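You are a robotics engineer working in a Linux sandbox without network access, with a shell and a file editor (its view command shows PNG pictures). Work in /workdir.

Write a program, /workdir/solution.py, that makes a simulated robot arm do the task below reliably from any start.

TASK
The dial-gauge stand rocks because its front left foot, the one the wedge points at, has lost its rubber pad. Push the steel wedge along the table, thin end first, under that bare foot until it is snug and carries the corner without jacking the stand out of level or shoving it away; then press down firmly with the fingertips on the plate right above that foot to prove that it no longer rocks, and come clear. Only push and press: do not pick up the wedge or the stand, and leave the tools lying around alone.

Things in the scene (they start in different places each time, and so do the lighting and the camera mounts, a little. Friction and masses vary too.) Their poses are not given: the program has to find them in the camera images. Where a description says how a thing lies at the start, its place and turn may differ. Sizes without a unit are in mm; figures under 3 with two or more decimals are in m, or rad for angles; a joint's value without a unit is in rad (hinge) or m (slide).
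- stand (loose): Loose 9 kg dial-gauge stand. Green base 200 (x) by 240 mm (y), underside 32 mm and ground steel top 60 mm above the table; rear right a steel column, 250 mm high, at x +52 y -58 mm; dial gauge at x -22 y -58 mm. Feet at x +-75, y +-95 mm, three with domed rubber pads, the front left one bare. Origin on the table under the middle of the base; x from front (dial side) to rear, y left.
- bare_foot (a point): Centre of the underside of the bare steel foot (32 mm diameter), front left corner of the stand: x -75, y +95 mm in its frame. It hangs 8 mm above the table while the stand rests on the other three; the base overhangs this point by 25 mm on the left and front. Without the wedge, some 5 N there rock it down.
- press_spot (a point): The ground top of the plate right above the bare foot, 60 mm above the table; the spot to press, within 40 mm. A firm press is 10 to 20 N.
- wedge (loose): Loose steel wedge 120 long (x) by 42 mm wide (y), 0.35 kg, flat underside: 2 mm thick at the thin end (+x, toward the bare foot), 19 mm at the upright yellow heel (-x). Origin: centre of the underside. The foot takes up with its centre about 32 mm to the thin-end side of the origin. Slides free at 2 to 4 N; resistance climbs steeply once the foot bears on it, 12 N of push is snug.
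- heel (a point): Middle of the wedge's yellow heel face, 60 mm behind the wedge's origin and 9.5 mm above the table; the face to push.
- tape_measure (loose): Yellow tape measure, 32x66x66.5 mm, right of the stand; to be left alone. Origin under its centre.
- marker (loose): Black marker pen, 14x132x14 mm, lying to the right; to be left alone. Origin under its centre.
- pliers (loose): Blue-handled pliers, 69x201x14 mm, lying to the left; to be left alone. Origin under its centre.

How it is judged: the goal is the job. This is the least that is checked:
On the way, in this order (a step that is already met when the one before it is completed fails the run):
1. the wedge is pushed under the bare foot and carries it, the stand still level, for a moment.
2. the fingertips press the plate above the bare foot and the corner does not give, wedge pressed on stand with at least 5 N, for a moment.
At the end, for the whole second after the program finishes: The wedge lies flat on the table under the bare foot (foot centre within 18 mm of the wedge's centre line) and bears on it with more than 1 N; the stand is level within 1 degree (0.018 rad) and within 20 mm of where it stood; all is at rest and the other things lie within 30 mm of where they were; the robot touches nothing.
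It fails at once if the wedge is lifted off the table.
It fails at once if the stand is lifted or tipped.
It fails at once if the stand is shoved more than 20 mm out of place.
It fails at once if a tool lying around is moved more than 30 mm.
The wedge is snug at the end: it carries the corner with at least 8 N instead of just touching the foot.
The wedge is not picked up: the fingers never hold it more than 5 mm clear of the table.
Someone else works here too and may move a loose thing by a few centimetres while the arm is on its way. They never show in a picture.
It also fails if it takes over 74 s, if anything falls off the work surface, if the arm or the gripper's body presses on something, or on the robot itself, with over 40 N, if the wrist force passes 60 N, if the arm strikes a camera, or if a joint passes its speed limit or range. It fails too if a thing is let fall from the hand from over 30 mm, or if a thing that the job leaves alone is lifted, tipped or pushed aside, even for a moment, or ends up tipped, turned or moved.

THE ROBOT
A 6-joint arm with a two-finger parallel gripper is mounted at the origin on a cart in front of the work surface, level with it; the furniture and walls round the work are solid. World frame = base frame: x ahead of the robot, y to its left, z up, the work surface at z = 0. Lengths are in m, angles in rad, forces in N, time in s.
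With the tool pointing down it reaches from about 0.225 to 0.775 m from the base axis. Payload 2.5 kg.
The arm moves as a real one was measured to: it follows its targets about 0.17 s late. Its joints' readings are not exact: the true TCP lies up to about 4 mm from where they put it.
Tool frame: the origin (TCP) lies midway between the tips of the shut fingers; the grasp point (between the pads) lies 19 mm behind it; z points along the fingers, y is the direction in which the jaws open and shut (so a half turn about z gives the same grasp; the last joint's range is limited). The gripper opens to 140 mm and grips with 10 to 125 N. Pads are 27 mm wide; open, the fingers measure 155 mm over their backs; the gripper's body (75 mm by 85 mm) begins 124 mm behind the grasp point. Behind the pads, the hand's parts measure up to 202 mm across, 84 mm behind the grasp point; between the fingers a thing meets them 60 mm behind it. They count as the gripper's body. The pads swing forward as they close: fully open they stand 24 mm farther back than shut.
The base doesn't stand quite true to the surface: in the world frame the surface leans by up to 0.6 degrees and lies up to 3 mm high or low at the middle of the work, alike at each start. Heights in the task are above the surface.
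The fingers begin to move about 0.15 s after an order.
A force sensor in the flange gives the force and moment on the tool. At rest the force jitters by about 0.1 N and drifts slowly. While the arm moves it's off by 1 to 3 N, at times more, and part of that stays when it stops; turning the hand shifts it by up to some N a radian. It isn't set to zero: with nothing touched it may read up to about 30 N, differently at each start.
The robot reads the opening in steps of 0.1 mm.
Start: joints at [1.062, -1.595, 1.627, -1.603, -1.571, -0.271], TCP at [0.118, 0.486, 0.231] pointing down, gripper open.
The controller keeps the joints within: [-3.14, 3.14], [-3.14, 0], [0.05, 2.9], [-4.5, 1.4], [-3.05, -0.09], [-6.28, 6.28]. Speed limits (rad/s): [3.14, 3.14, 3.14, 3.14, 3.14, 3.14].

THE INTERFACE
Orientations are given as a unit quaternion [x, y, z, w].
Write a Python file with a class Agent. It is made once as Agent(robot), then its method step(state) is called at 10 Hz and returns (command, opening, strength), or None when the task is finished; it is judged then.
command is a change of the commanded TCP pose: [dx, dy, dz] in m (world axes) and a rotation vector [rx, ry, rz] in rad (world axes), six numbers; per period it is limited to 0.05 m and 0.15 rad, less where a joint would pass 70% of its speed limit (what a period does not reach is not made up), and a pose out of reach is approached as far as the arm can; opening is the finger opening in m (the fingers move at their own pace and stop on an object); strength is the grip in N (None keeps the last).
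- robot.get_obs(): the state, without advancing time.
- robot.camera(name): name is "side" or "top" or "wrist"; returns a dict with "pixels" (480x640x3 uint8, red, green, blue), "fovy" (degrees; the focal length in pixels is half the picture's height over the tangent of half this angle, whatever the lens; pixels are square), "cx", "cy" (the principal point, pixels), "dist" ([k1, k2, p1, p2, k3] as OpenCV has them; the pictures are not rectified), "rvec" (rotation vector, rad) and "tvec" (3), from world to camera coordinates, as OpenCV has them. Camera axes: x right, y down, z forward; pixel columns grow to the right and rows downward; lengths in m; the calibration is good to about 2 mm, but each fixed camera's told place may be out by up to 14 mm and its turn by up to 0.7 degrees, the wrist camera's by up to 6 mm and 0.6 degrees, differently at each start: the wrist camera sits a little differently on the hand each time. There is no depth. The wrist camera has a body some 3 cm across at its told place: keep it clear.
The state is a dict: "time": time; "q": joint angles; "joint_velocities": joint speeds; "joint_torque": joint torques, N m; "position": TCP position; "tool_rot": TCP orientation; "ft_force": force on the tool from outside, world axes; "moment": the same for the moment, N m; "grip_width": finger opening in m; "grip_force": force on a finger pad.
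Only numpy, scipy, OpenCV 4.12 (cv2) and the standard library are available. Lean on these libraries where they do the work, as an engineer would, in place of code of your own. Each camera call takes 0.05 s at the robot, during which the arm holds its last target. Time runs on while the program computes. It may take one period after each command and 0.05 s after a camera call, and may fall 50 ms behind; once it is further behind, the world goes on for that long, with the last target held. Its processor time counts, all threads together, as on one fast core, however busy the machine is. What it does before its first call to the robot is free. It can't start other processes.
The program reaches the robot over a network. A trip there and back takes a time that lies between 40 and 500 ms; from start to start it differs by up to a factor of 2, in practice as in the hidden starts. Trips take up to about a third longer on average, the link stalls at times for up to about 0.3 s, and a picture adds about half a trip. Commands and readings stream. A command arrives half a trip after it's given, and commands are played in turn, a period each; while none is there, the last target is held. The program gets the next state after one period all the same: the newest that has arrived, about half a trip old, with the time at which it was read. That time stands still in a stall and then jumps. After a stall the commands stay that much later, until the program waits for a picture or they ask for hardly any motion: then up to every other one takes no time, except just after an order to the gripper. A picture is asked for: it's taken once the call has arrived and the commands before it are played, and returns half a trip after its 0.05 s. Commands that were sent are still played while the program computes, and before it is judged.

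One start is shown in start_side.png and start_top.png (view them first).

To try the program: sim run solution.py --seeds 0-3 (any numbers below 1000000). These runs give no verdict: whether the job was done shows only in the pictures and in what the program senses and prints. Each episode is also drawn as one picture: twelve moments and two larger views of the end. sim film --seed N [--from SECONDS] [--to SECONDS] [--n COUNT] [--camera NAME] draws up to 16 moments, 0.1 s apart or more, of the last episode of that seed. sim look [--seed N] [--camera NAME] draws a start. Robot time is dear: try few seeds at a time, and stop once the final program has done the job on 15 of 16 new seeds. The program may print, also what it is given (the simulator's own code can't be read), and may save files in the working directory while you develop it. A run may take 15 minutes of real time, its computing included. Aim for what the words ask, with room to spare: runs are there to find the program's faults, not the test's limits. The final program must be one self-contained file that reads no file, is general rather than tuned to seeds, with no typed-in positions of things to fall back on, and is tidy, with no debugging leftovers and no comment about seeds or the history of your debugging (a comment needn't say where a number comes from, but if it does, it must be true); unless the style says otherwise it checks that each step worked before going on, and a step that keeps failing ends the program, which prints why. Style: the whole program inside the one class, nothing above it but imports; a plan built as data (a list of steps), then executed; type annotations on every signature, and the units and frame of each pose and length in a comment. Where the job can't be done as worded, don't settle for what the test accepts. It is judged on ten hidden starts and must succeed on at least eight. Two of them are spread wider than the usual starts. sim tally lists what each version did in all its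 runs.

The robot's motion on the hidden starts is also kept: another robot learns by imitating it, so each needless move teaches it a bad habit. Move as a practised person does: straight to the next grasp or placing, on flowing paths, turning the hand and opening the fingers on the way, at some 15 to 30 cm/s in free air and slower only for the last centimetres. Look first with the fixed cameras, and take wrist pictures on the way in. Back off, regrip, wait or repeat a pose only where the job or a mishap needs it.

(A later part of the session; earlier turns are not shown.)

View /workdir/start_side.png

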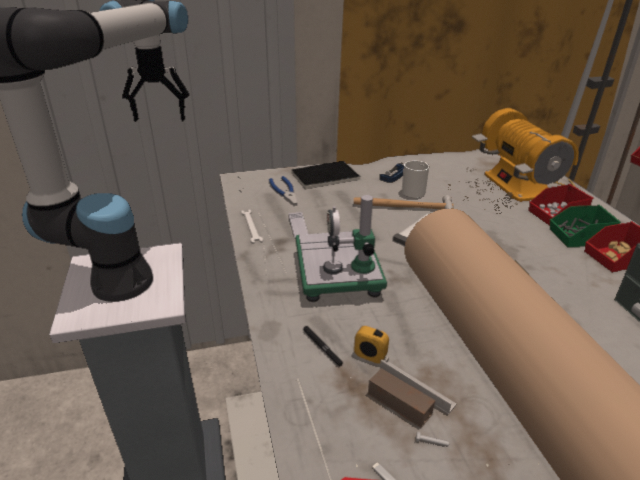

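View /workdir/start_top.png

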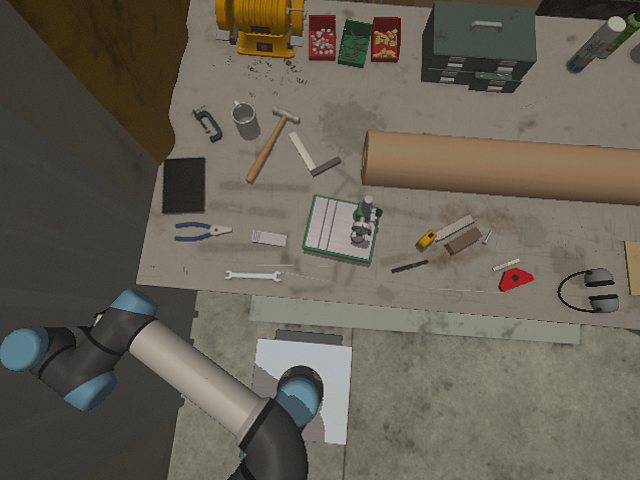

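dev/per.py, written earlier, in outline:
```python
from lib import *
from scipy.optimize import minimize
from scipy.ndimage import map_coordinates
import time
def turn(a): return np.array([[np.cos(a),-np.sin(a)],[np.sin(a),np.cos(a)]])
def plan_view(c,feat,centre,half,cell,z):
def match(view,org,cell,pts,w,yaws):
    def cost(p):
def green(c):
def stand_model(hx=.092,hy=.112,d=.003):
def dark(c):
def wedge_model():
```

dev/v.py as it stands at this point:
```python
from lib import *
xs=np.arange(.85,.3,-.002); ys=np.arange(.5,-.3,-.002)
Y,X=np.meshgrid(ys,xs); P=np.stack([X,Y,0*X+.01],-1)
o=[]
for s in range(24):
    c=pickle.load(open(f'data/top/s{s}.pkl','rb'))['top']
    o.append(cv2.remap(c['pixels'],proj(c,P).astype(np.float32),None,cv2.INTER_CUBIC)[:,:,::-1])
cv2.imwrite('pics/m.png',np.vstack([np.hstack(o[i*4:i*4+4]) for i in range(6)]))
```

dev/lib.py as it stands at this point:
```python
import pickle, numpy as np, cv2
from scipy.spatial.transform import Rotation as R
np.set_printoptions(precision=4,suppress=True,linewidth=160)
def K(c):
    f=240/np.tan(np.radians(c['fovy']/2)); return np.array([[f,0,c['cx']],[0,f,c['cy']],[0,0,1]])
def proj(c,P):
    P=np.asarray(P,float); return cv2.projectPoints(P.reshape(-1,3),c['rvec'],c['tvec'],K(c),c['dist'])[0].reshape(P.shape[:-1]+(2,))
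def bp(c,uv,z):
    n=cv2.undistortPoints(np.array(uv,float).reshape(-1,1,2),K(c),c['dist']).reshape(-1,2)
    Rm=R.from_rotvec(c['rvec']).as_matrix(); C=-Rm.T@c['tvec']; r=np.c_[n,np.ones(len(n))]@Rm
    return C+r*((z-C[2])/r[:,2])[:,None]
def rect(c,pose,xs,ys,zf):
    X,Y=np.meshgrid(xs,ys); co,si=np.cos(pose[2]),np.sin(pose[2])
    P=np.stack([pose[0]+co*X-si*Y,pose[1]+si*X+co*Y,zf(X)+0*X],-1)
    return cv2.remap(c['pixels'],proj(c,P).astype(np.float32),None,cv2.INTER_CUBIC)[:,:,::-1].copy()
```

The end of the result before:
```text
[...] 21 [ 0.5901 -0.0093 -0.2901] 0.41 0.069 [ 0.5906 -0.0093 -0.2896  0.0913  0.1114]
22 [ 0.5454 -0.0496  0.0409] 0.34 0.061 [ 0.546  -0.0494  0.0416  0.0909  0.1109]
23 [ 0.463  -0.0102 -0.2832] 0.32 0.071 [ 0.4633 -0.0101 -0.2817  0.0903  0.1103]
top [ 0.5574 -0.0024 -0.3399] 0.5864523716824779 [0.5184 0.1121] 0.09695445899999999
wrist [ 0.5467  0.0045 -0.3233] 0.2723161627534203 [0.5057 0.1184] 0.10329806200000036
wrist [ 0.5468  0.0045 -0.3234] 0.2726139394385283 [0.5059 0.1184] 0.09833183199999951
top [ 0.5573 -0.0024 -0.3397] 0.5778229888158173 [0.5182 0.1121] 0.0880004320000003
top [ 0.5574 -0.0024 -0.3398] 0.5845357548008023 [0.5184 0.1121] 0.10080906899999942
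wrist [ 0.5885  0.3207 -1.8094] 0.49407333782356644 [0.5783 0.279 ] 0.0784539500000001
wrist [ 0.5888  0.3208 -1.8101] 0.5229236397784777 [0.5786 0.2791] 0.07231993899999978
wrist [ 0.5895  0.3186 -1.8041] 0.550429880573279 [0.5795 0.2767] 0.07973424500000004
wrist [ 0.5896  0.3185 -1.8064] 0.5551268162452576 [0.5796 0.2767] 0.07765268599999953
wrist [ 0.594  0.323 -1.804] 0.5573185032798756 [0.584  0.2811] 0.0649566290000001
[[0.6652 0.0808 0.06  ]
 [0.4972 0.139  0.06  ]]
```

```bash
cd /workdir; cat > dev/v.py <<'E'
from per import *
o=[]
for s in (4,18,16,13,23,5):
    c=pickle.load(open(f'data/top/s{s}.pkl','rb'))['top']
    o.append(np.vstack([c['pixels'][120:400,180:460,::-1],cv2.cvtColor((green(c)*255).astype(np.uint8),8)[120:400,180:460]]))
cv2.imwrite('pics/m.png',np.hstack(o))
E
python3 dev/v.py
```

View /workdir/pics/m.png

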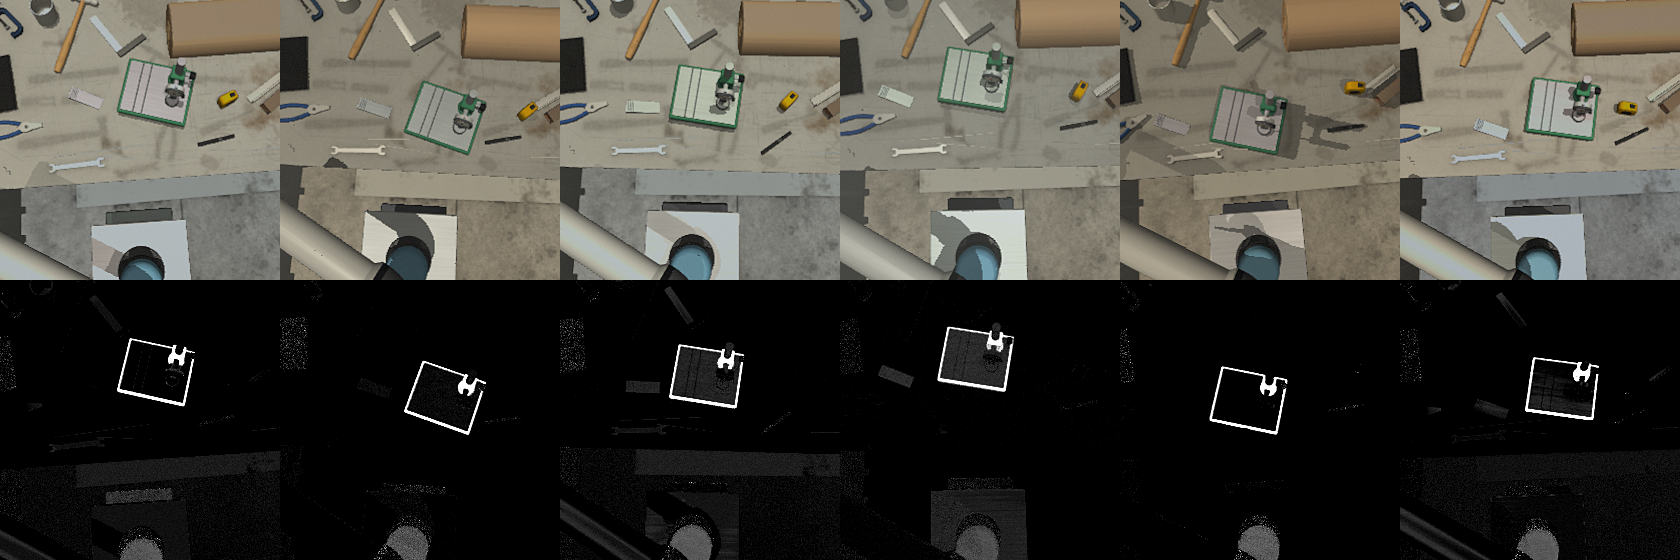

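```bash
cd /workdir; cat > solution.py <<'E'
from typing import Any, Callable, Iterator, Optional

import cv2
import numpy as np
from scipy.interpolate import CubicHermiteSpline
from scipy.ndimage import map_coordinates
from scipy.optimize import minimize
from scipy.spatial.transform import Rotation


class Agent:
    PERIOD = 0.1
    FOOT = np.array([-0.075, 0.095])
    PLATE_HALF = np.array([0.090, 0.110])
    PLATE_Z = 0.060
    GROOVES_X, GROOVES_Z = -0.043, 0.0166
    HEEL_X, PIVOT_X, SEAT_X = -0.060, -0.016, 0.032
    FINGER = 0.0075
    PUSH_Z = 0.009

    def __init__(self, robot):
        cv2.setNumThreads(1)
        self.robot = robot
        self.hand = None
        self.speed = np.zeros(4)
        self.moves = self.run()
        self.phase = ''

    def step(self, state):
        self.state = state
        if self.hand is None:
            axis = Rotation.from_quat(state["tool_rot"]).apply([1, 0, 0])
            self.hand = np.r_[state["position"], np.arctan2(axis[1], axis[0])]
        target = next(self.moves, None)
        if target is None:
            return None
        change = target - self.hand
        self.hand, self.speed = target, change / self.PERIOD
        return np.r_[change[:3], 0, 0, change[3]], 0.0, 125.0

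    def run(self):
        self.stand = self.see_stand(self.robot.camera("top"), np.array([0.55, 0, 0]), 0.35, 1.0, 0.004)
        print('stand top', self.stand)
        goal = np.r_[self.place(self.stand, self.FOOT + [-0.05, 0.19]), 0.21, self.stand[2]]
        yield from self.glide(goal, 0.25, [0.06, 0.02, -0.1])
        top = self.robot.camera("top")
        shot = self.robot.camera("wrist")
        print('stand top', self.see_stand(top, self.stand, 0.06, 0.2, 0.003))
        self.stand = self.see_stand(shot, self.stand, 0.07, 0.2, 0.003)
        guess = np.r_[self.place(self.stand, self.FOOT + [0, 0.18]), self.stand[2] - np.pi / 2]
        self.wedge = self.see_wedge(shot, guess, 0.12, 0.7)
        print('stand', self.stand, 'wedge', self.wedge, self.steer(0.0))
        yield from self.glide(self.behind(self.wedge, 0.010, 0.045), 0.18, [0, 0, -0.06])
        top = self.robot.camera("top")
        shot = self.robot.camera("wrist")
        print('stand top', self.see_stand(top, self.stand, 0.06, 0.2, 0.003))
        self.wedge = self.see_wedge(shot, self.wedge, 0.06, 0.4)
        print('wedge', self.wedge, self.steer(0.0))
        yield from self.glide(self.behind(self.wedge, 0.007, self.PUSH_Z), 0.05)
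        for _ in range(5):
            yield self.hand
        self.phase = 'push'
        zero = self.state["ft_force"].copy()
        yield from self.glide(self.behind(self.wedge, 0.0, self.PUSH_Z), 0.03)
        bend, length = self.steer(0.02)
        for s in np.linspace(0, length, int(length / 0.005))[1:]:
            yield self.behind(self.roll(self.wedge, bend, s), 0, self.PUSH_Z)
        print('expected', self.roll(self.wedge, bend, length))
        for _ in range(5):
            yield self.hand
        shot = self.robot.camera("wrist")
        self.wedge = self.see_wedge(shot, self.roll(self.wedge, bend, length), 0.03, 0.3)
        print('wedge', self.wedge, self.steer(0.0))
        self.stand = self.see_stand(shot, self.stand, 0.03, 0.1, 0.002)
        print('stand', self.stand, self.steer(0.0))
        ahead = np.r_[self.turn(self.hand[3]) @ [0, -1], 0, 0]
        self.phase = 'creep'
        for _ in range(200):
            f = -(self.state["ft_force"] - zero) @ ahead[:3]
            if f > 20:
                break
            yield self.hand + ahead * (0.0003 if f < 7 else 0.00015)
        for _ in range(10):
            yield self.hand
        yield from self.glide(self.hand - ahead * 0.006, 0.01)
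        for _ in range(5):
            yield self.hand
        shot = self.robot.camera("wrist")
        self.wedge = self.see_wedge(shot, self.wedge, 0.04, 0.3)
        print('wedge', self.wedge, self.steer(0.0))
        self.phase = 'over'
        yield from self.glide(self.hand + [0, 0, 0.08, 0], 0.15)
        yield from self.glide(np.r_[self.place(self.stand, self.FOOT + [0.005, -0.005]), 0.085, self.hand[3]], 0.15)
        yield from self.glide(self.hand - [0, 0, 0.015, 0], 0.05)
        for _ in range(5):
            yield self.hand
        zero = self.state["ft_force"].copy()
        self.phase = 'press'
        for _ in range(200):
            if (self.state["ft_force"] - zero)[2] > 12:
                break
            yield self.hand - [0, 0, 0.0001, 0]
        for _ in range(10):
            yield self.hand
        yield from self.glide(self.hand + [0, 0, 0.08, 0], 0.15)

    @staticmethod
    def turn(yaw):
        return np.array([[np.cos(yaw), -np.sin(yaw)], [np.sin(yaw), np.cos(yaw)]])

    def place(self, pose, points):
        return np.asarray(points) @ self.turn(pose[2]).T + pose[:2]

    def behind(self, wedge, gap, z):
        return np.r_[self.place(wedge, [self.HEEL_X - self.FINGER - gap, 0]), z, wedge[2] + np.pi / 2]

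    def steer(self, short):
        a, b = (self.place(self.stand, self.FOOT) - self.place(self.wedge, [self.PIVOT_X, 0])) @ self.turn(self.wedge[2])
        lead = self.SEAT_X - self.PIVOT_X + short
        if short == 0:
            return round(a - lead, 4), round(b, 4)
        bend = 2 * b / (a * a + b * b - lead * lead)
        return bend, (np.arctan2(bend * a, 1 - bend * b) - np.arctan(bend * lead)) / bend

    def roll(self, wedge, bend, s):
        angle = bend * s
        pivot = self.place(wedge, [self.PIVOT_X, 0]) + self.turn(wedge[2] + angle / 2) @ [s * np.sinc(angle / 2 / np.pi), 0]
        return np.r_[pivot - self.turn(wedge[2] + angle) @ [self.PIVOT_X, 0], wedge[2] + angle]

    def glide(self, goal, pace, leaving=(0, 0, 0)):
        span = max(np.linalg.norm((goal - self.hand)[:3]) / pace, abs(goal[3] - self.hand[3]) / 0.8)
        count = max(int(np.ceil(span / self.PERIOD)), 3)
        curve = CubicHermiteSpline([0, count * self.PERIOD], [self.hand, goal], [self.speed, np.r_[leaving, 0]])
        yield from curve(np.arange(1, count + 1) * self.PERIOD)

    def see_stand(self, shot, guess, reach, swing, cell):
        r, g, b = cv2.split(shot["pixels"].astype(np.float32))
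        green = np.clip((np.minimum(g - r, g - (r + b) / 2) / (g + 10) - 0.07) / 0.18, 0, 1)
        points, weights = [], []
        for axis in (0, 1):
            along = np.arange(-1, 1.01, 0.03) * (self.PLATE_HALF[1 - axis] - 0.005)
            for side in (-1, 1):
                for out in (-1, 1):
                    across = np.full_like(along, side * (self.PLATE_HALF[axis] + out * 1.25 * cell))
                    points.append(np.c_[across, along] if axis == 0 else np.c_[along, across])
                    weights.append(np.full_like(along, out / (4 * len(along))))
        pose, score = self.match(shot, green, np.vstack(points), np.concatenate(weights), self.PLATE_Z, guess, reach, swing, cell)
        print('   stand score', round(score, 2))
        return pose

    def see_wedge(self, shot, guess, reach, swing):
        grey = np.log(cv2.cvtColor(shot["pixels"], cv2.COLOR_RGB2GRAY).astype(np.float32) + 10)
        lines = np.clip(cv2.morphologyEx(grey, cv2.MORPH_BLACKHAT, np.ones((5, 5))) / 0.4, 0, 1)
        x, y = np.meshgrid(np.arange(-4, 5) * 0.003, np.arange(-20.5, 21) * 0.001)
        groove = (np.arange(9) % 2 == 1) & (abs(y) < 0.018)
        weights = np.where(groove, 1 / groove.sum(), -1 / (~groove).sum()).ravel()
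        middle = np.r_[self.place(guess, [self.GROOVES_X, 0]), guess[2]]
        pose, score = self.match(shot, lines, np.c_[x.ravel(), y.ravel()], weights, self.GROOVES_Z, middle, reach, swing, 0.001)
        print('   wedge score', round(score, 2))
        return np.r_[self.place(pose, [-self.GROOVES_X, 0]), pose[2]]

    def match(self, shot, feature, points, weights, z, guess, reach, swing, cell):
        radius = int(np.linalg.norm(points, axis=1).max() / cell) + 2
        half = radius + int(reach / cell)
        corner = guess[:2] - half * cell
        focal = feature.shape[0] / 2 / np.tan(np.radians(shot["fovy"]) / 2)
        lens = np.array([[focal, 0, shot["cx"]], [0, focal, shot["cy"]], [0, 0, 1]])
        grid = np.array([[cell, 0, corner[0]], [0, cell, corner[1]], [0, 0, z]])
        to_camera = cv2.Rodrigues(np.asarray(shot["rvec"]))[0] @ grid + np.outer(shot["tvec"], [0, 0, 1])
        maps = cv2.initUndistortRectifyMap(lens, np.asarray(shot["dist"]), np.linalg.inv(to_camera), np.eye(3), (2 * half + 1,) * 2, cv2.CV_32FC1)
        view = cv2.GaussianBlur(cv2.remap(feature, *maps, cv2.INTER_LINEAR), (0, 0), 0.8)
        found = []
        for yaw in guess[2] + np.linspace(-swing, swing, 2 * int(swing * radius / 2) + 3):
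            template = np.zeros((2 * radius + 1,) * 2, np.float32)
            cols, rows = np.rint(points @ self.turn(yaw).T / cell).astype(int).T + radius
            np.add.at(template, (rows, cols), weights)
            _, score, _, where = cv2.minMaxLoc(cv2.matchTemplate(view, template, cv2.TM_CCORR))
            found.append((score, *(corner + (np.array(where) + radius) * cell), yaw))
        start = np.array(max(found)[1:])

        def cost(pose):
            return -weights @ map_coordinates(view, ((self.place(pose, points) - corner) / cell).T[::-1], order=1)

        simplex = start + np.vstack([np.zeros(3), np.diag([cell, cell, 1 / radius])])
        fit = minimize(cost, start, method="Nelder-Mead", options={"initial_simplex": simplex, "xatol": 3e-4, "fatol": 1e-3})
        return fit.x, -fit.fun
E
cat > dev/wrap.txt <<'E'

import pickle as _p
np.set_printoptions(precision=4,suppress=True,linewidth=160)
_Base=Agent
class _Rob:
    def __init__(s,r,a): s.r=r; s.a=a; s.pics=[]
    def get_obs(s): return s.r.get_obs()
    def camera(s,n):
        c=s.r.camera(n); d=dict(c); d.update(name=n,t=s.a.state['time'],hand=s.a.hand.copy()); s.pics.append(d); return c
class Agent(_Base):
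    def __init__(s,robot):
        s._r=_Rob(robot,s); s._log=[]; _Base.__init__(s,s._r)
    def step(s,st):
        out=_Base.step(s,st)
        s._log.append(dict(st,hand=s.hand.copy(),phase=getattr(s,'phase','')))
        if out is None:
            n='%09d'%(s._r.pics[0]['tvec'][2]*1e8); print('FILE',n)
            _p.dump((s._r.pics,s._log),open(f'/workdir/data/run/{n}.pkl','wb'))
        return out
E
mkdir -p data/run; cat > dev/run.sh <<'E'
cd /workdir; cat ${2:-solution.py} dev/wrap.txt > dev/logged.py; sim run dev/logged.py --seeds $1 | tee data/last.txt
awk '/^seed [0-9]+: /{s=$2; gsub(":","",s)} /FILE/{system("mv data/run/"$2".pkl data/run/s"s".pkl")}' data/last.txt
E
bash dev/run.sh 0
cat > dev/f.py <<'E'
from lib import *
import sys
pics,log=pickle.load(open(f'data/run/s{sys.argv[1]}.pkl','rb'))
z=log[0]['ft_force']; a=float(sys.argv[2]); b=float(sys.argv[3]); k=int(sys.argv[4]) if len(sys.argv)>4 else 1
for l in log[::k]:
    if a<=l['time']<=b:
        y=l['hand'][3]; A=np.array([[np.sin(y),-np.cos(y),0],[np.cos(y),np.sin(y),0],[0,0,1]])
        print('%.2f'%l['time'],l['phase'],np.round(A@l['position']*1e3,2),np.round(A@l['hand'][:3]*1e3,2),np.round(A@(l['ft_force']-z),1),round(l['grip_width']*1e3,1))
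E
python3 dev/f.py 0 0 100 2
```

```text
seed 0: ran (47.2 s)
  peaks (forces smoothed over 0.04 s; joint_speed as a share of its limit): {'wrist_N': 18.97, 'joint_speed': 0.21}
  printed:
       stand score 0.58
    stand top [ 0.5569 -0.0022 -0.3405]
       stand score 0.64
    stand top [ 0.5571 -0.0021 -0.3412]
       stand score 0.28
       wedge score 0.54
    stand [ 0.5465  0.0064 -0.3292] wedge [ 0.5791  0.2792 -1.8055] (np.float64(0.1392), np.float64(-0.0339))
       stand score 0.63
    stand top [ 0.557  -0.0022 -0.341 ]
       wedge score 0.56
    wedge [ 0.5795  0.2766 -1.8038] (np.float64(0.1367), np.float64(-0.0352))
    expected [ 0.5316  0.1659 -2.081 ]
       wedge score 0.51
    wedge [ 0.5319  0.1642 -2.0747] (np.float64(0.0186), np.float64(-0.0014))
       stand score 0.19
    stand [ 0.5476  0.004  -0.3323] (np.float64(0.0199), np.float64(0.0009))
       wedge score 0.54
    wedge [ 0.5105  0.1308 -2.1011] (np.float64(-0.0197), np.float64(0.0039))
    FILE 127320220
seed 0 drawn, picture: /workdir/pics/film_67_0.png
1 run
0.00  [ -5.51 499.98 231.2 ] [ -2.81 499.36 231.51] [0. 0. 0.] 140.0
0.27  [-45.88 497.8  231.24] [-23.11 494.62 233.7 ] [-0.1 -0.4 -0.2] 140.0
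0.50  [-106.86  485.86  232.47] [-57.97 486.41 237.24] [-0.8 -0.  -0.4] 92.6
0.71  [-170.25  462.23  235.38] [-102.36  476.56  241.26] [-1.1 -1.  -0. ] 40.6
0.91  [-234.71  428.72  238.75] [-153.85  466.7   244.9 ] [ 0.5 -0.3 -1.1] 0.1
1.10  [-294.35  389.78  242.14] [-211.94  456.89  247.28] [ 1.1  1.2 -0.7] 0.0
1.31  [-340.17  359.35  245.56] [-275.65  445.35  247.54] [ 0.9  0.5 -0.7] 0.0
1.50  [-383.72  333.5   247.41] [-341.08  430.39  244.81] [ 1.2  3.5 -0.2] 0.0
1.70  [-420.92  321.36  247.06] [-401.05  413.4   238.23] [ 3.4  4.3 -0.2] 0.0
1.91  [-449.59  327.53  243.28] [-446.63  400.42  226.91] [ 4.1  6.  -0.1] 0.0
2.10  [-462.42  352.    235.83] [-468.94  400.69  210.  ] [4.6 5.6 0.5] 0.0
2.58  [-470.87  397.34  210.5 ] [-481.34  411.89  185.07] [4.9 6.1 0.1] 0.0
2.79  [-468.66  415.2   197.08] [-487.8   432.82  151.05] [ 4.8  5.7 -0. ] 0.0
2.98  [-465.64  441.89  170.52] [-489.09  458.01  113.79] [6.  5.6 0.6] 0.0
3.19  [-465.52  469.06  133.74] [-486.92  481.29   79.16] [6.2 5.7 0.5] 0.0
3.38  [-468.48  488.07   99.08] [-484.2   496.1    53.04] [ 5.3  5.5 -0.4] 0.0
3.58  [-476.55  496.78   67.95] [-483.05  499.99   37.3 ] [ 5.2  5.6 -0.1] 0.0
4.03  [-481.71  500.68   43.  ] [-481.12  501.33   24.19] [4.6 4.5 1.2] 0.0
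4.23  [-482.15  500.69   30.91] [-479.05  500.94   14.74] [5.5 6.  0.3] 0.0
4.44  [-481.02  500.15   19.32] [-477.64  500.13    9.67] [ 5.   5.7 -0.1] 0.0
4.63  [-478.92  500.04   12.38] [-477.42  499.97    9.  ] [4.6 5.2 0.1] 0.0
4.83  [-477.61  499.95    9.42] [-477.42  499.97    9.  ] [5.1 5.2 0. ] 0.0
5.04  [-477.44  499.97    9.03] [-477.42  499.97    9.  ] [ 5.4  5.  -0.1] 0.0
5.24 push [-477.41  499.98    9.01] [-472.24  499.97    9.  ] [ 4.9  5.  -0.1] 0.0
5.44 push [-480.86  494.19    8.98] [-471.16  494.92    9.  ] [5.1 5.  0.3] 0.0
5.63 push [-487.73  482.74    8.96] [-472.46  484.79    9.  ] [ 3.9  4.6 -0.7] -0.0
5.83 push [-489.98  472.32    8.96] [-473.51  474.63    9.  ] [ 3.6  5.8 -1.3] -0.0
6.04 push [-490.46  462.2     8.97] [-474.32  464.45    9.  ] [ 3.8  5.9 -0.6] -0.0
6.23 push [-491.47  451.94    8.97] [-474.88  454.25    9.  ] [ 4.6  5.7 -0.7] -0.0
6.43 push [-491.78  441.73    8.97] [-475.2   444.04    9.  ] [ 4.1  5.6 -0.8] -0.0
6.64 push [-491.42  431.59    8.98] [-475.27  433.83    9.  ] [ 3.8  6.2 -0.4] -0.0
6.83 push [-491.67  421.31    8.98] [-475.09  423.62    9.  ] [ 3.9  6.  -0.9] -0.0
7.03 push [-491.25  411.1     8.98] [-474.67  413.41    9.  ] [ 4.5  7.3 -1.1] -0.0
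7.24 push [-490.15  400.98    8.99] [-474.    403.22    9.  ] [ 2.9  7.  -1.7] -0.0
7.43 push [-489.67  390.74    8.98] [-473.08  393.05    9.  ] [ 3.7  6.9 -0.9] -0.0
7.63 push [-488.51  380.59    8.98] [-471.93  382.9     9.  ] [ 3.4  6.6 -1. ] -0.0
7.83 push [-478.04  382.1     8.98] [-471.93  382.9     9.  ] [ 3.7  6.6 -0.2] -0.0
8.03 push [-472.75  382.83    9.04] [-471.93  382.9     9.  ] [ 4.1  7.  -0.4] -0.0
8.23 creep [-472.07  382.9     9.03] [-471.63  382.9     9.  ] [3.4 7.1 0.1] -0.0
8.57 creep [-471.92  382.9     9.03] [-471.03  382.9     9.  ] [3.4 6.9 0.1] -0.0
8.77 creep [-471.42  382.9     9.03] [-470.43  382.9     9.  ] [ 3.6  7.  -0.3] -0.0
8.97 creep [-470.81  382.9     9.03] [-469.83  382.9     9.  ] [ 4.2  7.2 -0.1] -0.0
9.17 creep [-470.23  382.9     9.03] [-469.23  382.9     9.  ] [ 4.   6.7 -0.1] -0.0
9.37 creep [-469.63  382.9     9.02] [-468.63  382.9     9.  ] [ 3.7  7.2 -0.2] -0.0
9.57 creep [-469.03  382.9     9.02] [-468.03  382.9     9.  ] [ 4.   6.9 -0.3] -0.0
9.77 creep [-468.51  382.89    9.02] [-467.43  382.9     9.  ] [4.4 6.5 0. ] -0.0
9.97 creep [-467.92  382.89    9.02] [-466.83  382.9     9.  ] [ 4.8  6.8 -0.3] -0.0
10.17 creep [-467.33  382.89    9.01] [-466.23  382.9     9.  ] [4.1 6.6 0.2] -0.0
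10.38 creep [-466.7   382.88    9.01] [-465.63  382.9     9.  ] [4.1 7.2 0.2] -0.0
10.57 creep [-466.12  382.89    9.01] [-465.03  382.9     9.  ] [ 4.3  6.9 -0.1] -0.0
10.77 creep [-465.52  382.88    9.01] [-464.43  382.9     9.  ] [3.8 6.7 0.3] -0.0
10.97 creep [-464.92  382.88    9.01] [-463.83  382.9     9.  ] [3.7 6.7 0. ] -0.0
11.17 creep [-464.32  382.88    9.01] [-463.23  382.9     9.  ] [ 4.2  6.4 -0.4] -0.0
11.38 creep [-463.69  382.88    9.  ] [-462.63  382.9     9.  ] [ 4.6  6.6 -0.9] -0.0
11.57 creep [-463.12  382.88    9.  ] [-462.03  382.9     9.  ] [ 3.8  6.5 -0.7] -0.0
11.77 creep [-462.51  382.88    9.  ] [-461.43  382.9     9.  ] [ 4.1  6.8 -0.7] -0.0
11.97 creep [-461.91  382.87    8.99] [-460.83  382.9     9.  ] [ 3.5  6.8 -0.9] -0.0
12.17 creep [-461.31  382.87    8.99] [-460.23  382.9     9.  ] [ 3.8  7.  -1. ] -0.0
12.36 creep [-460.74  382.88    8.99] [-459.63  382.9     9.  ] [ 3.6  6.9 -1.1] -0.0
12.57 creep [-460.09  382.87    8.99] [-459.03  382.9     9.  ] [ 3.4  6.9 -0.4] -0.0
12.77 creep [-459.51  382.88    8.99] [-458.43  382.9     9.  ] [ 3.5  7.  -0.6] -0.0
12.97 creep [-458.91  382.87    8.99] [-457.83  382.9     9.  ] [ 3.8  7.3 -0.3] -0.0
13.18 creep [-458.28  382.87    8.99] [-457.23  382.9     9.  ] [ 3.5  7.1 -0.6] -0.0
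13.37 creep [-457.7   382.87    8.98] [-456.63  382.9     9.  ] [ 3.9  6.7 -0.4] -0.0
13.57 creep [-457.1   382.87    8.98] [-456.03  382.9     9.  ] [ 4.   6.1 -0.6] -0.0
13.77 creep [-456.5   382.86    8.98] [-455.43  382.9     9.  ] [ 3.9  6.7 -0.5] -0.0
13.97 creep [-455.9   382.86    8.97] [-454.83  382.9     9.  ] [ 4.1  6.3 -0.4] -0.0
14.17 creep [-455.33  382.85    8.97] [-454.23  382.9     9.  ] [ 3.2  6.2 -0.5] -0.0
14.38 creep [-454.75  382.84    8.97] [-453.63  382.9     9.  ] [ 3.2  6.4 -0.7] -0.0
14.57 creep [-454.2   382.82    8.97] [-453.03  382.9     9.  ] [ 3.   6.7 -1. ] -0.0
14.78 creep [-453.65  382.8     8.97] [-452.43  382.9     9.  ] [ 2.3  6.9 -1.8] -0.0
14.97 creep [-453.13  382.78    8.97] [-451.83  382.9     9.  ] [ 2.   6.8 -1.8] -0.0
15.18 creep [-452.58  382.76    8.97] [-451.23  382.9     9.  ] [ 1.4  6.6 -1.9] -0.0
15.37 creep [-452.06  382.74    8.97] [-450.63  382.9     9.  ] [ 0.9  6.5 -2.8] -0.0
15.57 creep [-451.53  382.72    8.97] [-450.03  382.9     9.  ] [ 0.4  7.  -3. ] -0.0
15.78 creep [-450.98  382.69    8.97] [-449.43  382.9     9.  ] [-0.6  6.9 -3.7] -0.0
15.97 creep [-450.45  382.66    8.97] [-448.83  382.9     9.  ] [-1.7  6.3 -3.7] -0.0
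16.17 creep [-449.95  382.65    8.97] [-448.23  382.9     9.  ] [-2.   6.8 -3.9] -0.0
16.37 creep [-449.43  382.61    8.97] [-447.63  382.9     9.  ] [-2.3  6.6 -3.9] -0.0
16.57 creep [-448.9   382.59    8.97] [-447.18  382.9     9.  ] [-3.8  6.8 -4.5] -0.0
16.77 creep [-448.4   382.57    8.97] [-446.88  382.9     9.  ] [-3.7  6.5 -5.2] -0.0
16.97 creep [-448.08  382.55    8.97] [-446.58  382.9     9.  ] [-4.   6.7 -5.5] -0.0
17.17 creep [-447.81  382.54    8.97] [-446.28  382.9     9.  ] [-4.6  6.8 -5.1] -0.0
17.37 creep [-447.55  382.52    8.96] [-445.98  382.9     9.  ] [-4.8  6.8 -5.7] -0.0
17.57 creep [-447.28  382.5     8.97] [-445.68  382.9     9.  ] [-4.6  6.6 -6. ] -0.0
17.77 creep [-447.03  382.49    8.97] [-445.38  382.9     9.  ] [-5.   6.4 -6.4] -0.0
17.97 creep [-446.77  382.48    8.97] [-445.08  382.9     9.  ] [-5.4  6.6 -6.4] -0.0
18.18 creep [-446.5   382.47    8.97] [-444.78  382.9     9.  ] [-6.5  7.  -6.7] -0.1
18.37 creep [-446.25  382.46    8.97] [-444.48  382.9     9.  ] [-6.1  6.8 -6.6] -0.1
18.57 creep [-446.01  382.44    8.97] [-444.18  382.9     9.  ] [-6.8  6.8 -6.4] -0.1
18.77 creep [-445.8   382.43    8.97] [-443.88  382.9     9.  ] [-6.9  6.6 -6.9] -0.1
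18.97 creep [-445.55  382.41    8.97] [-443.58  382.9     9.  ] [-7.4  6.6 -7. ] -0.1
19.17 creep [-445.29  382.4     8.96] [-443.28  382.9     9.  ] [-8.1  7.4 -7.2] -0.1
19.37 creep [-445.03  382.39    8.97] [-442.98  382.9     9.  ] [-7.8  6.8 -7.6] -0.1
19.57 creep [-444.76  382.37    8.97] [-442.68  382.9     9.  ] [-8.9  7.2 -7.7] -0.1
19.77 creep [-444.51  382.36    8.96] [-442.38  382.9     9.  ] [-9.3  7.2 -7.6] -0.1
19.97 creep [-444.25  382.34    8.96] [-442.08  382.9     9.  ] [-9.4  7.4 -7.4] -0.1
20.17 creep [-444.    382.33    8.96] [-441.78  382.9     9.  ] [-10.    6.8  -7.6] -0.1
20.38 creep [-443.72  382.32    8.96] [-441.48  382.9     9.  ] [-10.    7.   -8.1] -0.1
20.57 creep [-443.47  382.3     8.96] [-441.18  382.9     9.  ] [-10.7   7.5  -8.4] -0.1
20.77 creep [-443.21  382.28    8.96] [-440.88  382.9     9.  ] [-11.    7.1  -8.6] -0.1
20.97 creep [-442.96  382.27    8.96] [-440.58  382.9     9.  ] [-11.3   7.1  -8.9] -0.1
21.18 creep [-442.69  382.26    8.96] [-440.28  382.9     9.  ] [-11.5   6.7  -8.6] -0.1
21.36 creep [-442.45  382.24    8.96] [-439.98  382.9     9.  ] [-12.2   6.9  -8.6] -0.1
21.57 creep [-442.14  382.22    8.95] [-439.68  382.9     9.  ] [-12.6   6.7  -8.8] -0.1
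21.77 creep [-441.89  382.18    8.95] [-439.38  382.9     9.  ] [-13.2   6.5  -8.8] -0.1
21.97 creep [-441.6   382.15    8.95] [-439.08  382.9     9.  ] [-12.8   6.3  -8.8] -0.1
22.15 creep [-441.33  382.13    8.94] [-438.78  382.9     9.  ] [-12.7   5.4  -8.9] -0.1
22.37 creep [-440.99  382.12    8.94] [-438.48  382.9     9.  ] [-13.2   5.5  -8.3] -0.1
22.56 creep [-440.66  382.11    8.93] [-438.18  382.9     9.  ] [-12.2   6.   -8.5] -0.1
22.77 creep [-440.34  382.08    8.93] [-437.88  382.9     9.  ] [-12.5   5.8  -9. ] -0.1
22.97 creep [-440.04  382.07    8.93] [-437.58  382.9     9.  ] [-12.    5.4  -8.5] -0.1
23.17 creep [-439.75  382.06    8.93] [-437.28  382.9     9.  ] [-12.1   5.3  -8.2] -0.1
23.37 creep [-439.46  382.03    8.93] [-436.98  382.9     9.  ] [-12.6   5.   -7.8] -0.1
23.57 creep [-439.13  382.03    8.93] [-436.68  382.9     9.  ] [-12.3   4.9  -7.9] -0.1
23.77 creep [-438.86  382.01    8.93] [-436.38  382.9     9.  ] [-12.1   4.8  -8.2] -0.1
23.98 creep [-438.56  381.98    8.92] [-436.08  382.9     9.  ] [-11.9   4.5  -8.3] -0.1
24.06 creep [-438.43  381.98    8.92] [-435.78  382.9     9.  ] [-12.2   4.8  -8.7] -0.1
24.36 creep [-438.06  381.95    8.92] [-435.48  382.9     9.  ] [-12.2   4.6  -8.3] -0.1
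24.50 creep [-437.86  381.96    8.92] [-435.18  382.9     9.  ] [-11.6   4.6  -8. ] -0.1
24.77 creep [-437.3   381.93    8.92] [-434.88  382.9     9.  ] [-12.2   3.6  -7.5] -0.1
24.97 creep [-437.02  381.93    8.92] [-434.58  382.9     9.  ] [-12.5   3.6  -7.5] -0.1
25.18 creep [-436.71  381.92    8.92] [-434.28  382.9     9.  ] [-12.2   3.8  -7.8] -0.1
25.38 creep [-436.41  381.92    8.93] [-433.98  382.9     9.  ] [-12.3   3.9  -7.8] -0.1
25.57 creep [-436.11  381.91    8.92] [-433.68  382.9     9.  ] [-12.1   4.1  -8.3] -0.1
25.77 creep [-435.84  381.92    8.92] [-433.38  382.9     9.  ] [-12.5   4.1  -7.5] -0.1
25.78 creep [-435.83  381.91    8.93] [-433.08  382.9     9.  ] [-13.    4.   -7.5] -0.1
26.17 creep [-435.35  381.92    8.92] [-432.78  382.9     9.  ] [-11.8   3.7  -6.9] -0.1
26.38 creep [-435.01  381.92    8.92] [-432.48  382.9     9.  ] [-12.    4.1  -7.3] -0.1
26.57 creep [-434.72  381.91    8.91] [-432.18  382.9     9.  ] [-11.5   3.7  -7.3] -0.1
26.77 creep [-434.42  381.91    8.92] [-431.88  382.9     9.  ] [-11.9   3.8  -7.9] -0.1
26.92 creep [-434.22  381.91    8.92] [-431.58  382.9     9.  ] [-11.5   4.   -7.8] -0.1
27.18 creep [-433.83  381.91    8.92] [-431.28  382.9     9.  ] [-11.9   4.   -7.7] -0.1
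27.38 creep [-433.48  381.91    8.92] [-430.98  382.9     9.  ] [-11.7   4.   -7.8] -0.1
27.57 creep [-433.17  381.9     8.92] [-430.68  382.9     9.  ] [-11.8   4.2  -7.3] -0.1
27.77 creep [-432.87  381.91    8.92] [-430.38  382.9     9.  ] [-12.3   4.1  -7.7] -0.1
27.97 creep [-432.57  381.91    8.92] [-430.08  382.9     9.  ] [-11.6   3.5  -8. ] -0.1
28.18 creep [-432.26  381.91    8.92] [-429.78  382.9     9.  ] [-12.    3.8  -7.6] -0.1
28.37 creep [-431.98  381.91    8.92] [-429.63  382.9     9.  ] [-11.9   3.5  -7.6] -0.1
28.42 creep [-431.89  381.91    8.92] [-429.63  382.9     9.  ] [-11.9   3.2  -7. ] -0.1
28.77 creep [-431.6   381.91    8.92] [-429.63  382.9     9.  ] [-12.4   3.8  -7.8] -0.1
28.97 creep [-431.6   381.91    8.92] [-429.63  382.9     9.  ] [-12.4   4.3  -7.6] -0.1
29.17 creep [-431.6   381.92    8.92] [-429.63  382.9     9.  ] [-12.1   4.   -7.8] -0.1
29.36 creep [-431.6   381.91    8.92] [-429.96  382.9     9.  ] [-12.2   4.2  -7.6] -0.1
29.57 creep [-431.61  381.91    8.92] [-431.99  382.9     9.  ] [-11.9   4.1  -7.6] -0.1
29.77 creep [-431.93  381.88    8.89] [-434.44  382.9     9.  ] [-7.9  2.3 -4.3] -0.1
29.97 creep [-432.73  382.24    8.88] [-435.63  382.9     9.  ] [ 1.7  4.5 -0.3] -0.0
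30.15 creep [-434.27  382.88    8.99] [-435.63  382.9     9.  ] [5.  6.7 0.3] -0.0
30.37 creep [-435.47  382.89    8.99] [-435.63  382.9     9.  ] [4.7 6.9 0.3] -0.0
30.57 over [-435.61  382.88    8.99] [-435.63  382.9    14.93] [ 4.8  7.  -0. ] -0.0
30.94 over [-435.54  382.78   10.73] [-435.63  382.9    49.  ] [ 5.6  6.6 -0.3] -0.0
31.15 over [-435.61  382.89   32.37] [-435.63  382.9    83.07] [ 4.8  7.  -0.9] -0.0
31.34 over [-435.86  383.21   65.05] [-429.07  383.51   92.82] [5.5 6.2 0.3] -0.0
31.54 over [-434.07  383.29   86.4 ] [-391.36  386.98   91.44] [3.9 6.7 0.7] -0.0
31.74 over [-412.42  385.34   92.08] [-353.65  390.46   86.12] [3.1 5.9 0.8] -0.0
31.82 over [-398.45  386.73   91.52] [-344.17  391.33   80.61] [3.1 7.4 0.5] -0.0
32.15 over [-354.54  390.52   86.3 ] [-347.09  391.06   70.  ] [4.5 6.7 0.4] -0.0
32.34 over [-346.54  391.26   81.5 ] [-347.09  391.06   70.  ] [4.9 6.8 0.1] 0.0
32.54 over [-346.55  391.05   72.35] [-347.09  391.06   70.  ] [5.  6.7 0.1] -0.0
32.74 press [-347.03  391.03   70.21] [-347.09  391.06   69.9 ] [4.8 6.9 0.6] -0.0
32.94 press [-347.08  391.05   70.  ] [-347.09  391.06   69.7 ] [5.4 6.5 0.7] -0.0
33.14 press [-347.09  391.05   69.83] [-347.09  391.06   69.5 ] [5.2 6.8 0.7] -0.0
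33.35 press [-347.09  391.05   69.63] [-347.09  391.06   69.3 ] [5.1 7.2 0.9] -0.0
33.54 press [-347.09  391.05   69.44] [-347.09  391.06   69.1 ] [5.1 6.5 0.6] 0.0
33.74 press [-347.09  391.05   69.24] [-347.09  391.06   68.9 ] [5.4 6.6 0.2] -0.0
33.95 press [-347.09  391.05   69.03] [-347.09  391.06   68.7 ] [5.2 6.6 1. ] -0.0
34.15 press [-347.09  391.05   68.83] [-347.09  391.06   68.5 ] [4.8 7.2 0.8] -0.0
34.35 press [-347.09  391.05   68.63] [-347.09  391.06   68.3 ] [4.9 7.3 0.7] -0.0
34.39 press [-347.09  391.05   68.59] [-347.09  391.06   68.1 ] [5.2 6.8 0.8] -0.0
34.73 press [-347.09  391.04   68.28] [-347.09  391.06   67.9 ] [5.3 7.  0.9] -0.0
34.94 press [-347.09  391.05   68.09] [-347.09  391.06   67.7 ] [5.  7.1 0.5] -0.0
35.15 press [-347.09  391.05   67.89] [-347.09  391.06   67.5 ] [4.9 7.  0.5] -0.0
35.34 press [-347.09  391.05   67.69] [-347.09  391.06   67.3 ] [5.1 7.  0.9] -0.0
35.54 press [-347.09  391.05   67.5 ] [-347.09  391.06   67.1 ] [5.2 7.  0.6] -0.0
35.75 press [-347.09  391.05   67.29] [-347.09  391.06   66.9 ] [5.3 7.  0.2] -0.0
35.95 press [-347.09  391.05   67.08] [-347.09  391.06   66.7 ] [5.1 6.7 0.9] -0.0
36.14 press [-347.09  391.05   66.9 ] [-347.09  391.06   66.5 ] [5.1 6.9 0.6] -0.0
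36.34 press [-347.09  391.05   66.69] [-347.09  391.06   66.3 ] [5.  7.  0.7] -0.0
36.54 press [-347.09  391.04   66.49] [-347.09  391.06   66.1 ] [5.1 6.4 0.4] -0.0
36.75 press [-347.09  391.05   66.29] [-347.09  391.06   65.9 ] [5.4 6.6 0.7] -0.0
36.94 press [-347.09  391.05   66.09] [-347.09  391.06   65.7 ] [4.7 7.1 0.8] -0.0
37.15 press [-347.09  391.05   65.89] [-347.09  391.06   65.5 ] [5.2 6.9 1. ] -0.0
37.34 press [-347.09  391.05   65.69] [-347.09  391.06   65.3 ] [5.1 7.  0.9] -0.0
37.54 press [-347.09  391.05   65.5 ] [-347.09  391.06   65.1 ] [5.3 7.3 0.7] -0.0
37.74 press [-347.09  391.04   65.29] [-347.09  391.06   64.9 ] [5.6 6.8 1.1] -0.0
37.94 press [-347.09  391.05   65.09] [-347.09  391.06   64.7 ] [5.2 6.9 1.3] -0.0
38.14 press [-347.09  391.04   64.89] [-347.09  391.06   64.5 ] [5.5 6.8 0.7] -0.0
38.35 press [-347.09  391.05   64.68] [-347.09  391.06   64.3 ] [5.1 7.4 0.9] -0.0
38.54 press [-347.09  391.05   64.49] [-347.09  391.06   64.1 ] [5.1 7.7 0.5] -0.0
38.75 press [-347.09  391.04   64.28] [-347.09  391.06   63.9 ] [4.8 7.3 0.3] -0.0
38.94 press [-347.09  391.05   64.09] [-347.09  391.06   63.7 ] [4.4 7.6 0. ] -0.0
39.14 press [-347.09  391.04   63.89] [-347.09  391.06   63.5 ] [4.4 7.  0.8] -0.0
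39.34 press [-347.09  391.05   63.7 ] [-347.09  391.06   63.3 ] [4.7 7.2 0.6] -0.0
39.55 press [-347.09  391.04   63.48] [-347.09  391.06   63.1 ] [4.7 7.  0.2] -0.0
39.74 press [-347.09  391.05   63.29] [-347.09  391.06   62.9 ] [4.4 7.1 0.6] -0.0
39.95 press [-347.09  391.05   63.09] [-347.09  391.06   62.7 ] [4.4 6.9 0.7] -0.0
40.14 press [-347.09  391.05   62.89] [-347.09  391.06   62.5 ] [4.5 7.1 0.6] -0.0
40.35 press [-347.09  391.04   62.68] [-347.09  391.06   62.3 ] [4.6 7.2 0.2] -0.0
40.54 press [-347.09  391.05   62.5 ] [-347.09  391.06   62.1 ] [4.6 6.7 0.7] -0.0
40.75 press [-347.09  391.05   62.29] [-347.09  391.06   61.9 ] [4.5 6.9 0.7] -0.0
40.94 press [-347.09  391.05   62.09] [-347.09  391.06   61.7 ] [4.3 6.2 0.7] -0.0
41.15 press [-347.09  391.05   61.89] [-347.09  391.06   61.5 ] [4.2 6.2 1. ] -0.0
41.34 press [-347.09  391.05   61.69] [-347.09  391.06   61.3 ] [4.1 6.6 0.3] -0.0
41.54 press [-347.09  391.05   61.49] [-347.09  391.06   61.1 ] [4.1 6.7 0.8] -0.0
41.75 press [-347.09  391.05   61.29] [-347.09  391.06   60.9 ] [3.8 6.3 0.2] -0.0
41.95 press [-347.09  391.05   61.09] [-347.09  391.06   60.7 ] [4.4 6.8 0.3] -0.0
42.13 press [-347.09  391.04   60.9 ] [-347.09  391.06   60.5 ] [4.3 7.  0.1] -0.0
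42.34 press [-347.09  391.05   60.69] [-347.09  391.06   60.3 ] [4.7 6.8 0.2] -0.0
42.55 press [-347.09  391.05   60.49] [-347.09  391.06   60.1 ] [4.4 6.7 0.5] -0.0
42.74 press [-347.09  391.04   60.29] [-347.09  391.06   59.9 ] [4.6 7.1 0.3] -0.0
42.94 press [-347.09  391.05   60.09] [-347.09  391.06   59.7 ] [4.3 6.6 0.1] -0.0
43.15 press [-347.09  391.04   59.88] [-347.09  391.06   59.5 ] [4.4 7.  0.5] -0.0
43.33 press [-347.1   391.06   59.73] [-347.09  391.06   59.3 ] [4.3 6.7 1.8] -0.0
43.54 press [-347.14  391.08   59.66] [-347.09  391.06   59.1 ] [4.9 5.6 4. ] -0.0
43.74 press [-347.16  391.11   59.6 ] [-347.09  391.06   58.9 ] [5.7 4.1 7. ] -0.0
43.88 press [-347.18  391.11   59.56] [-347.09  391.06   58.7 ] [6.1 3.6 8.9] 0.0
44.14 press [-347.21  391.14   59.5 ] [-347.09  391.06   58.6 ] [ 6.7  1.7 13.1] 0.0
44.35 press [-347.23  391.17   59.45] [-347.09  391.06   58.6 ] [ 7.7  0.5 15.7] 0.0
44.54 press [-347.23  391.17   59.43] [-347.09  391.06   58.6 ] [ 8.   0.3 16.4] 0.0
44.74 press [-347.24  391.17   59.43] [-347.09  391.06   58.6 ] [ 8.  -0.1 16.3] 0.0
44.94 press [-347.24  391.17   59.43] [-347.09  391.06   58.6 ] [ 7.7  0.1 16.9] 0.0
45.14 press [-347.24  391.17   59.43] [-347.09  391.06   64.53] [ 8.  -0.  16.7] 0.0
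45.34 press [-347.22  391.15   59.46] [-347.09  391.06   98.6 ] [ 7.5  0.9 14.1] 0.0
45.54 press [-347.    390.89   68.23] [-347.09  391.06  132.67] [ 5.8  7.2 -2.3] -0.0
45.74 press [-347.24  391.34   99.35] [-347.09  391.06  138.6 ] [ 4.5  6.5 -0.4] -0.0
```

View /workdir/pics/film_67_0.png

```bash
cd /workdir; cat > dev/pics.py <<'E'
from lib import *
import sys
rows=[]
for s in sys.argv[1:]:
    pics,log=pickle.load(open(f'data/run/s{s}.pkl','rb'))
    ims=[c['pixels'][:,:,::-1] for c in pics if c['name']=='wrist' and c['t']>.5][:5]
    ims+= [0*ims[0]]*(5-len(ims))
    rows.append(np.hstack(ims))
o=np.vstack(rows); cv2.imwrite('pics/m.png',cv2.resize(o,None,fx=.62,fy=.62,interpolation=cv2.INTER_AREA))
E
python3 dev/pics.py 0
```

View /workdir/pics/m.png

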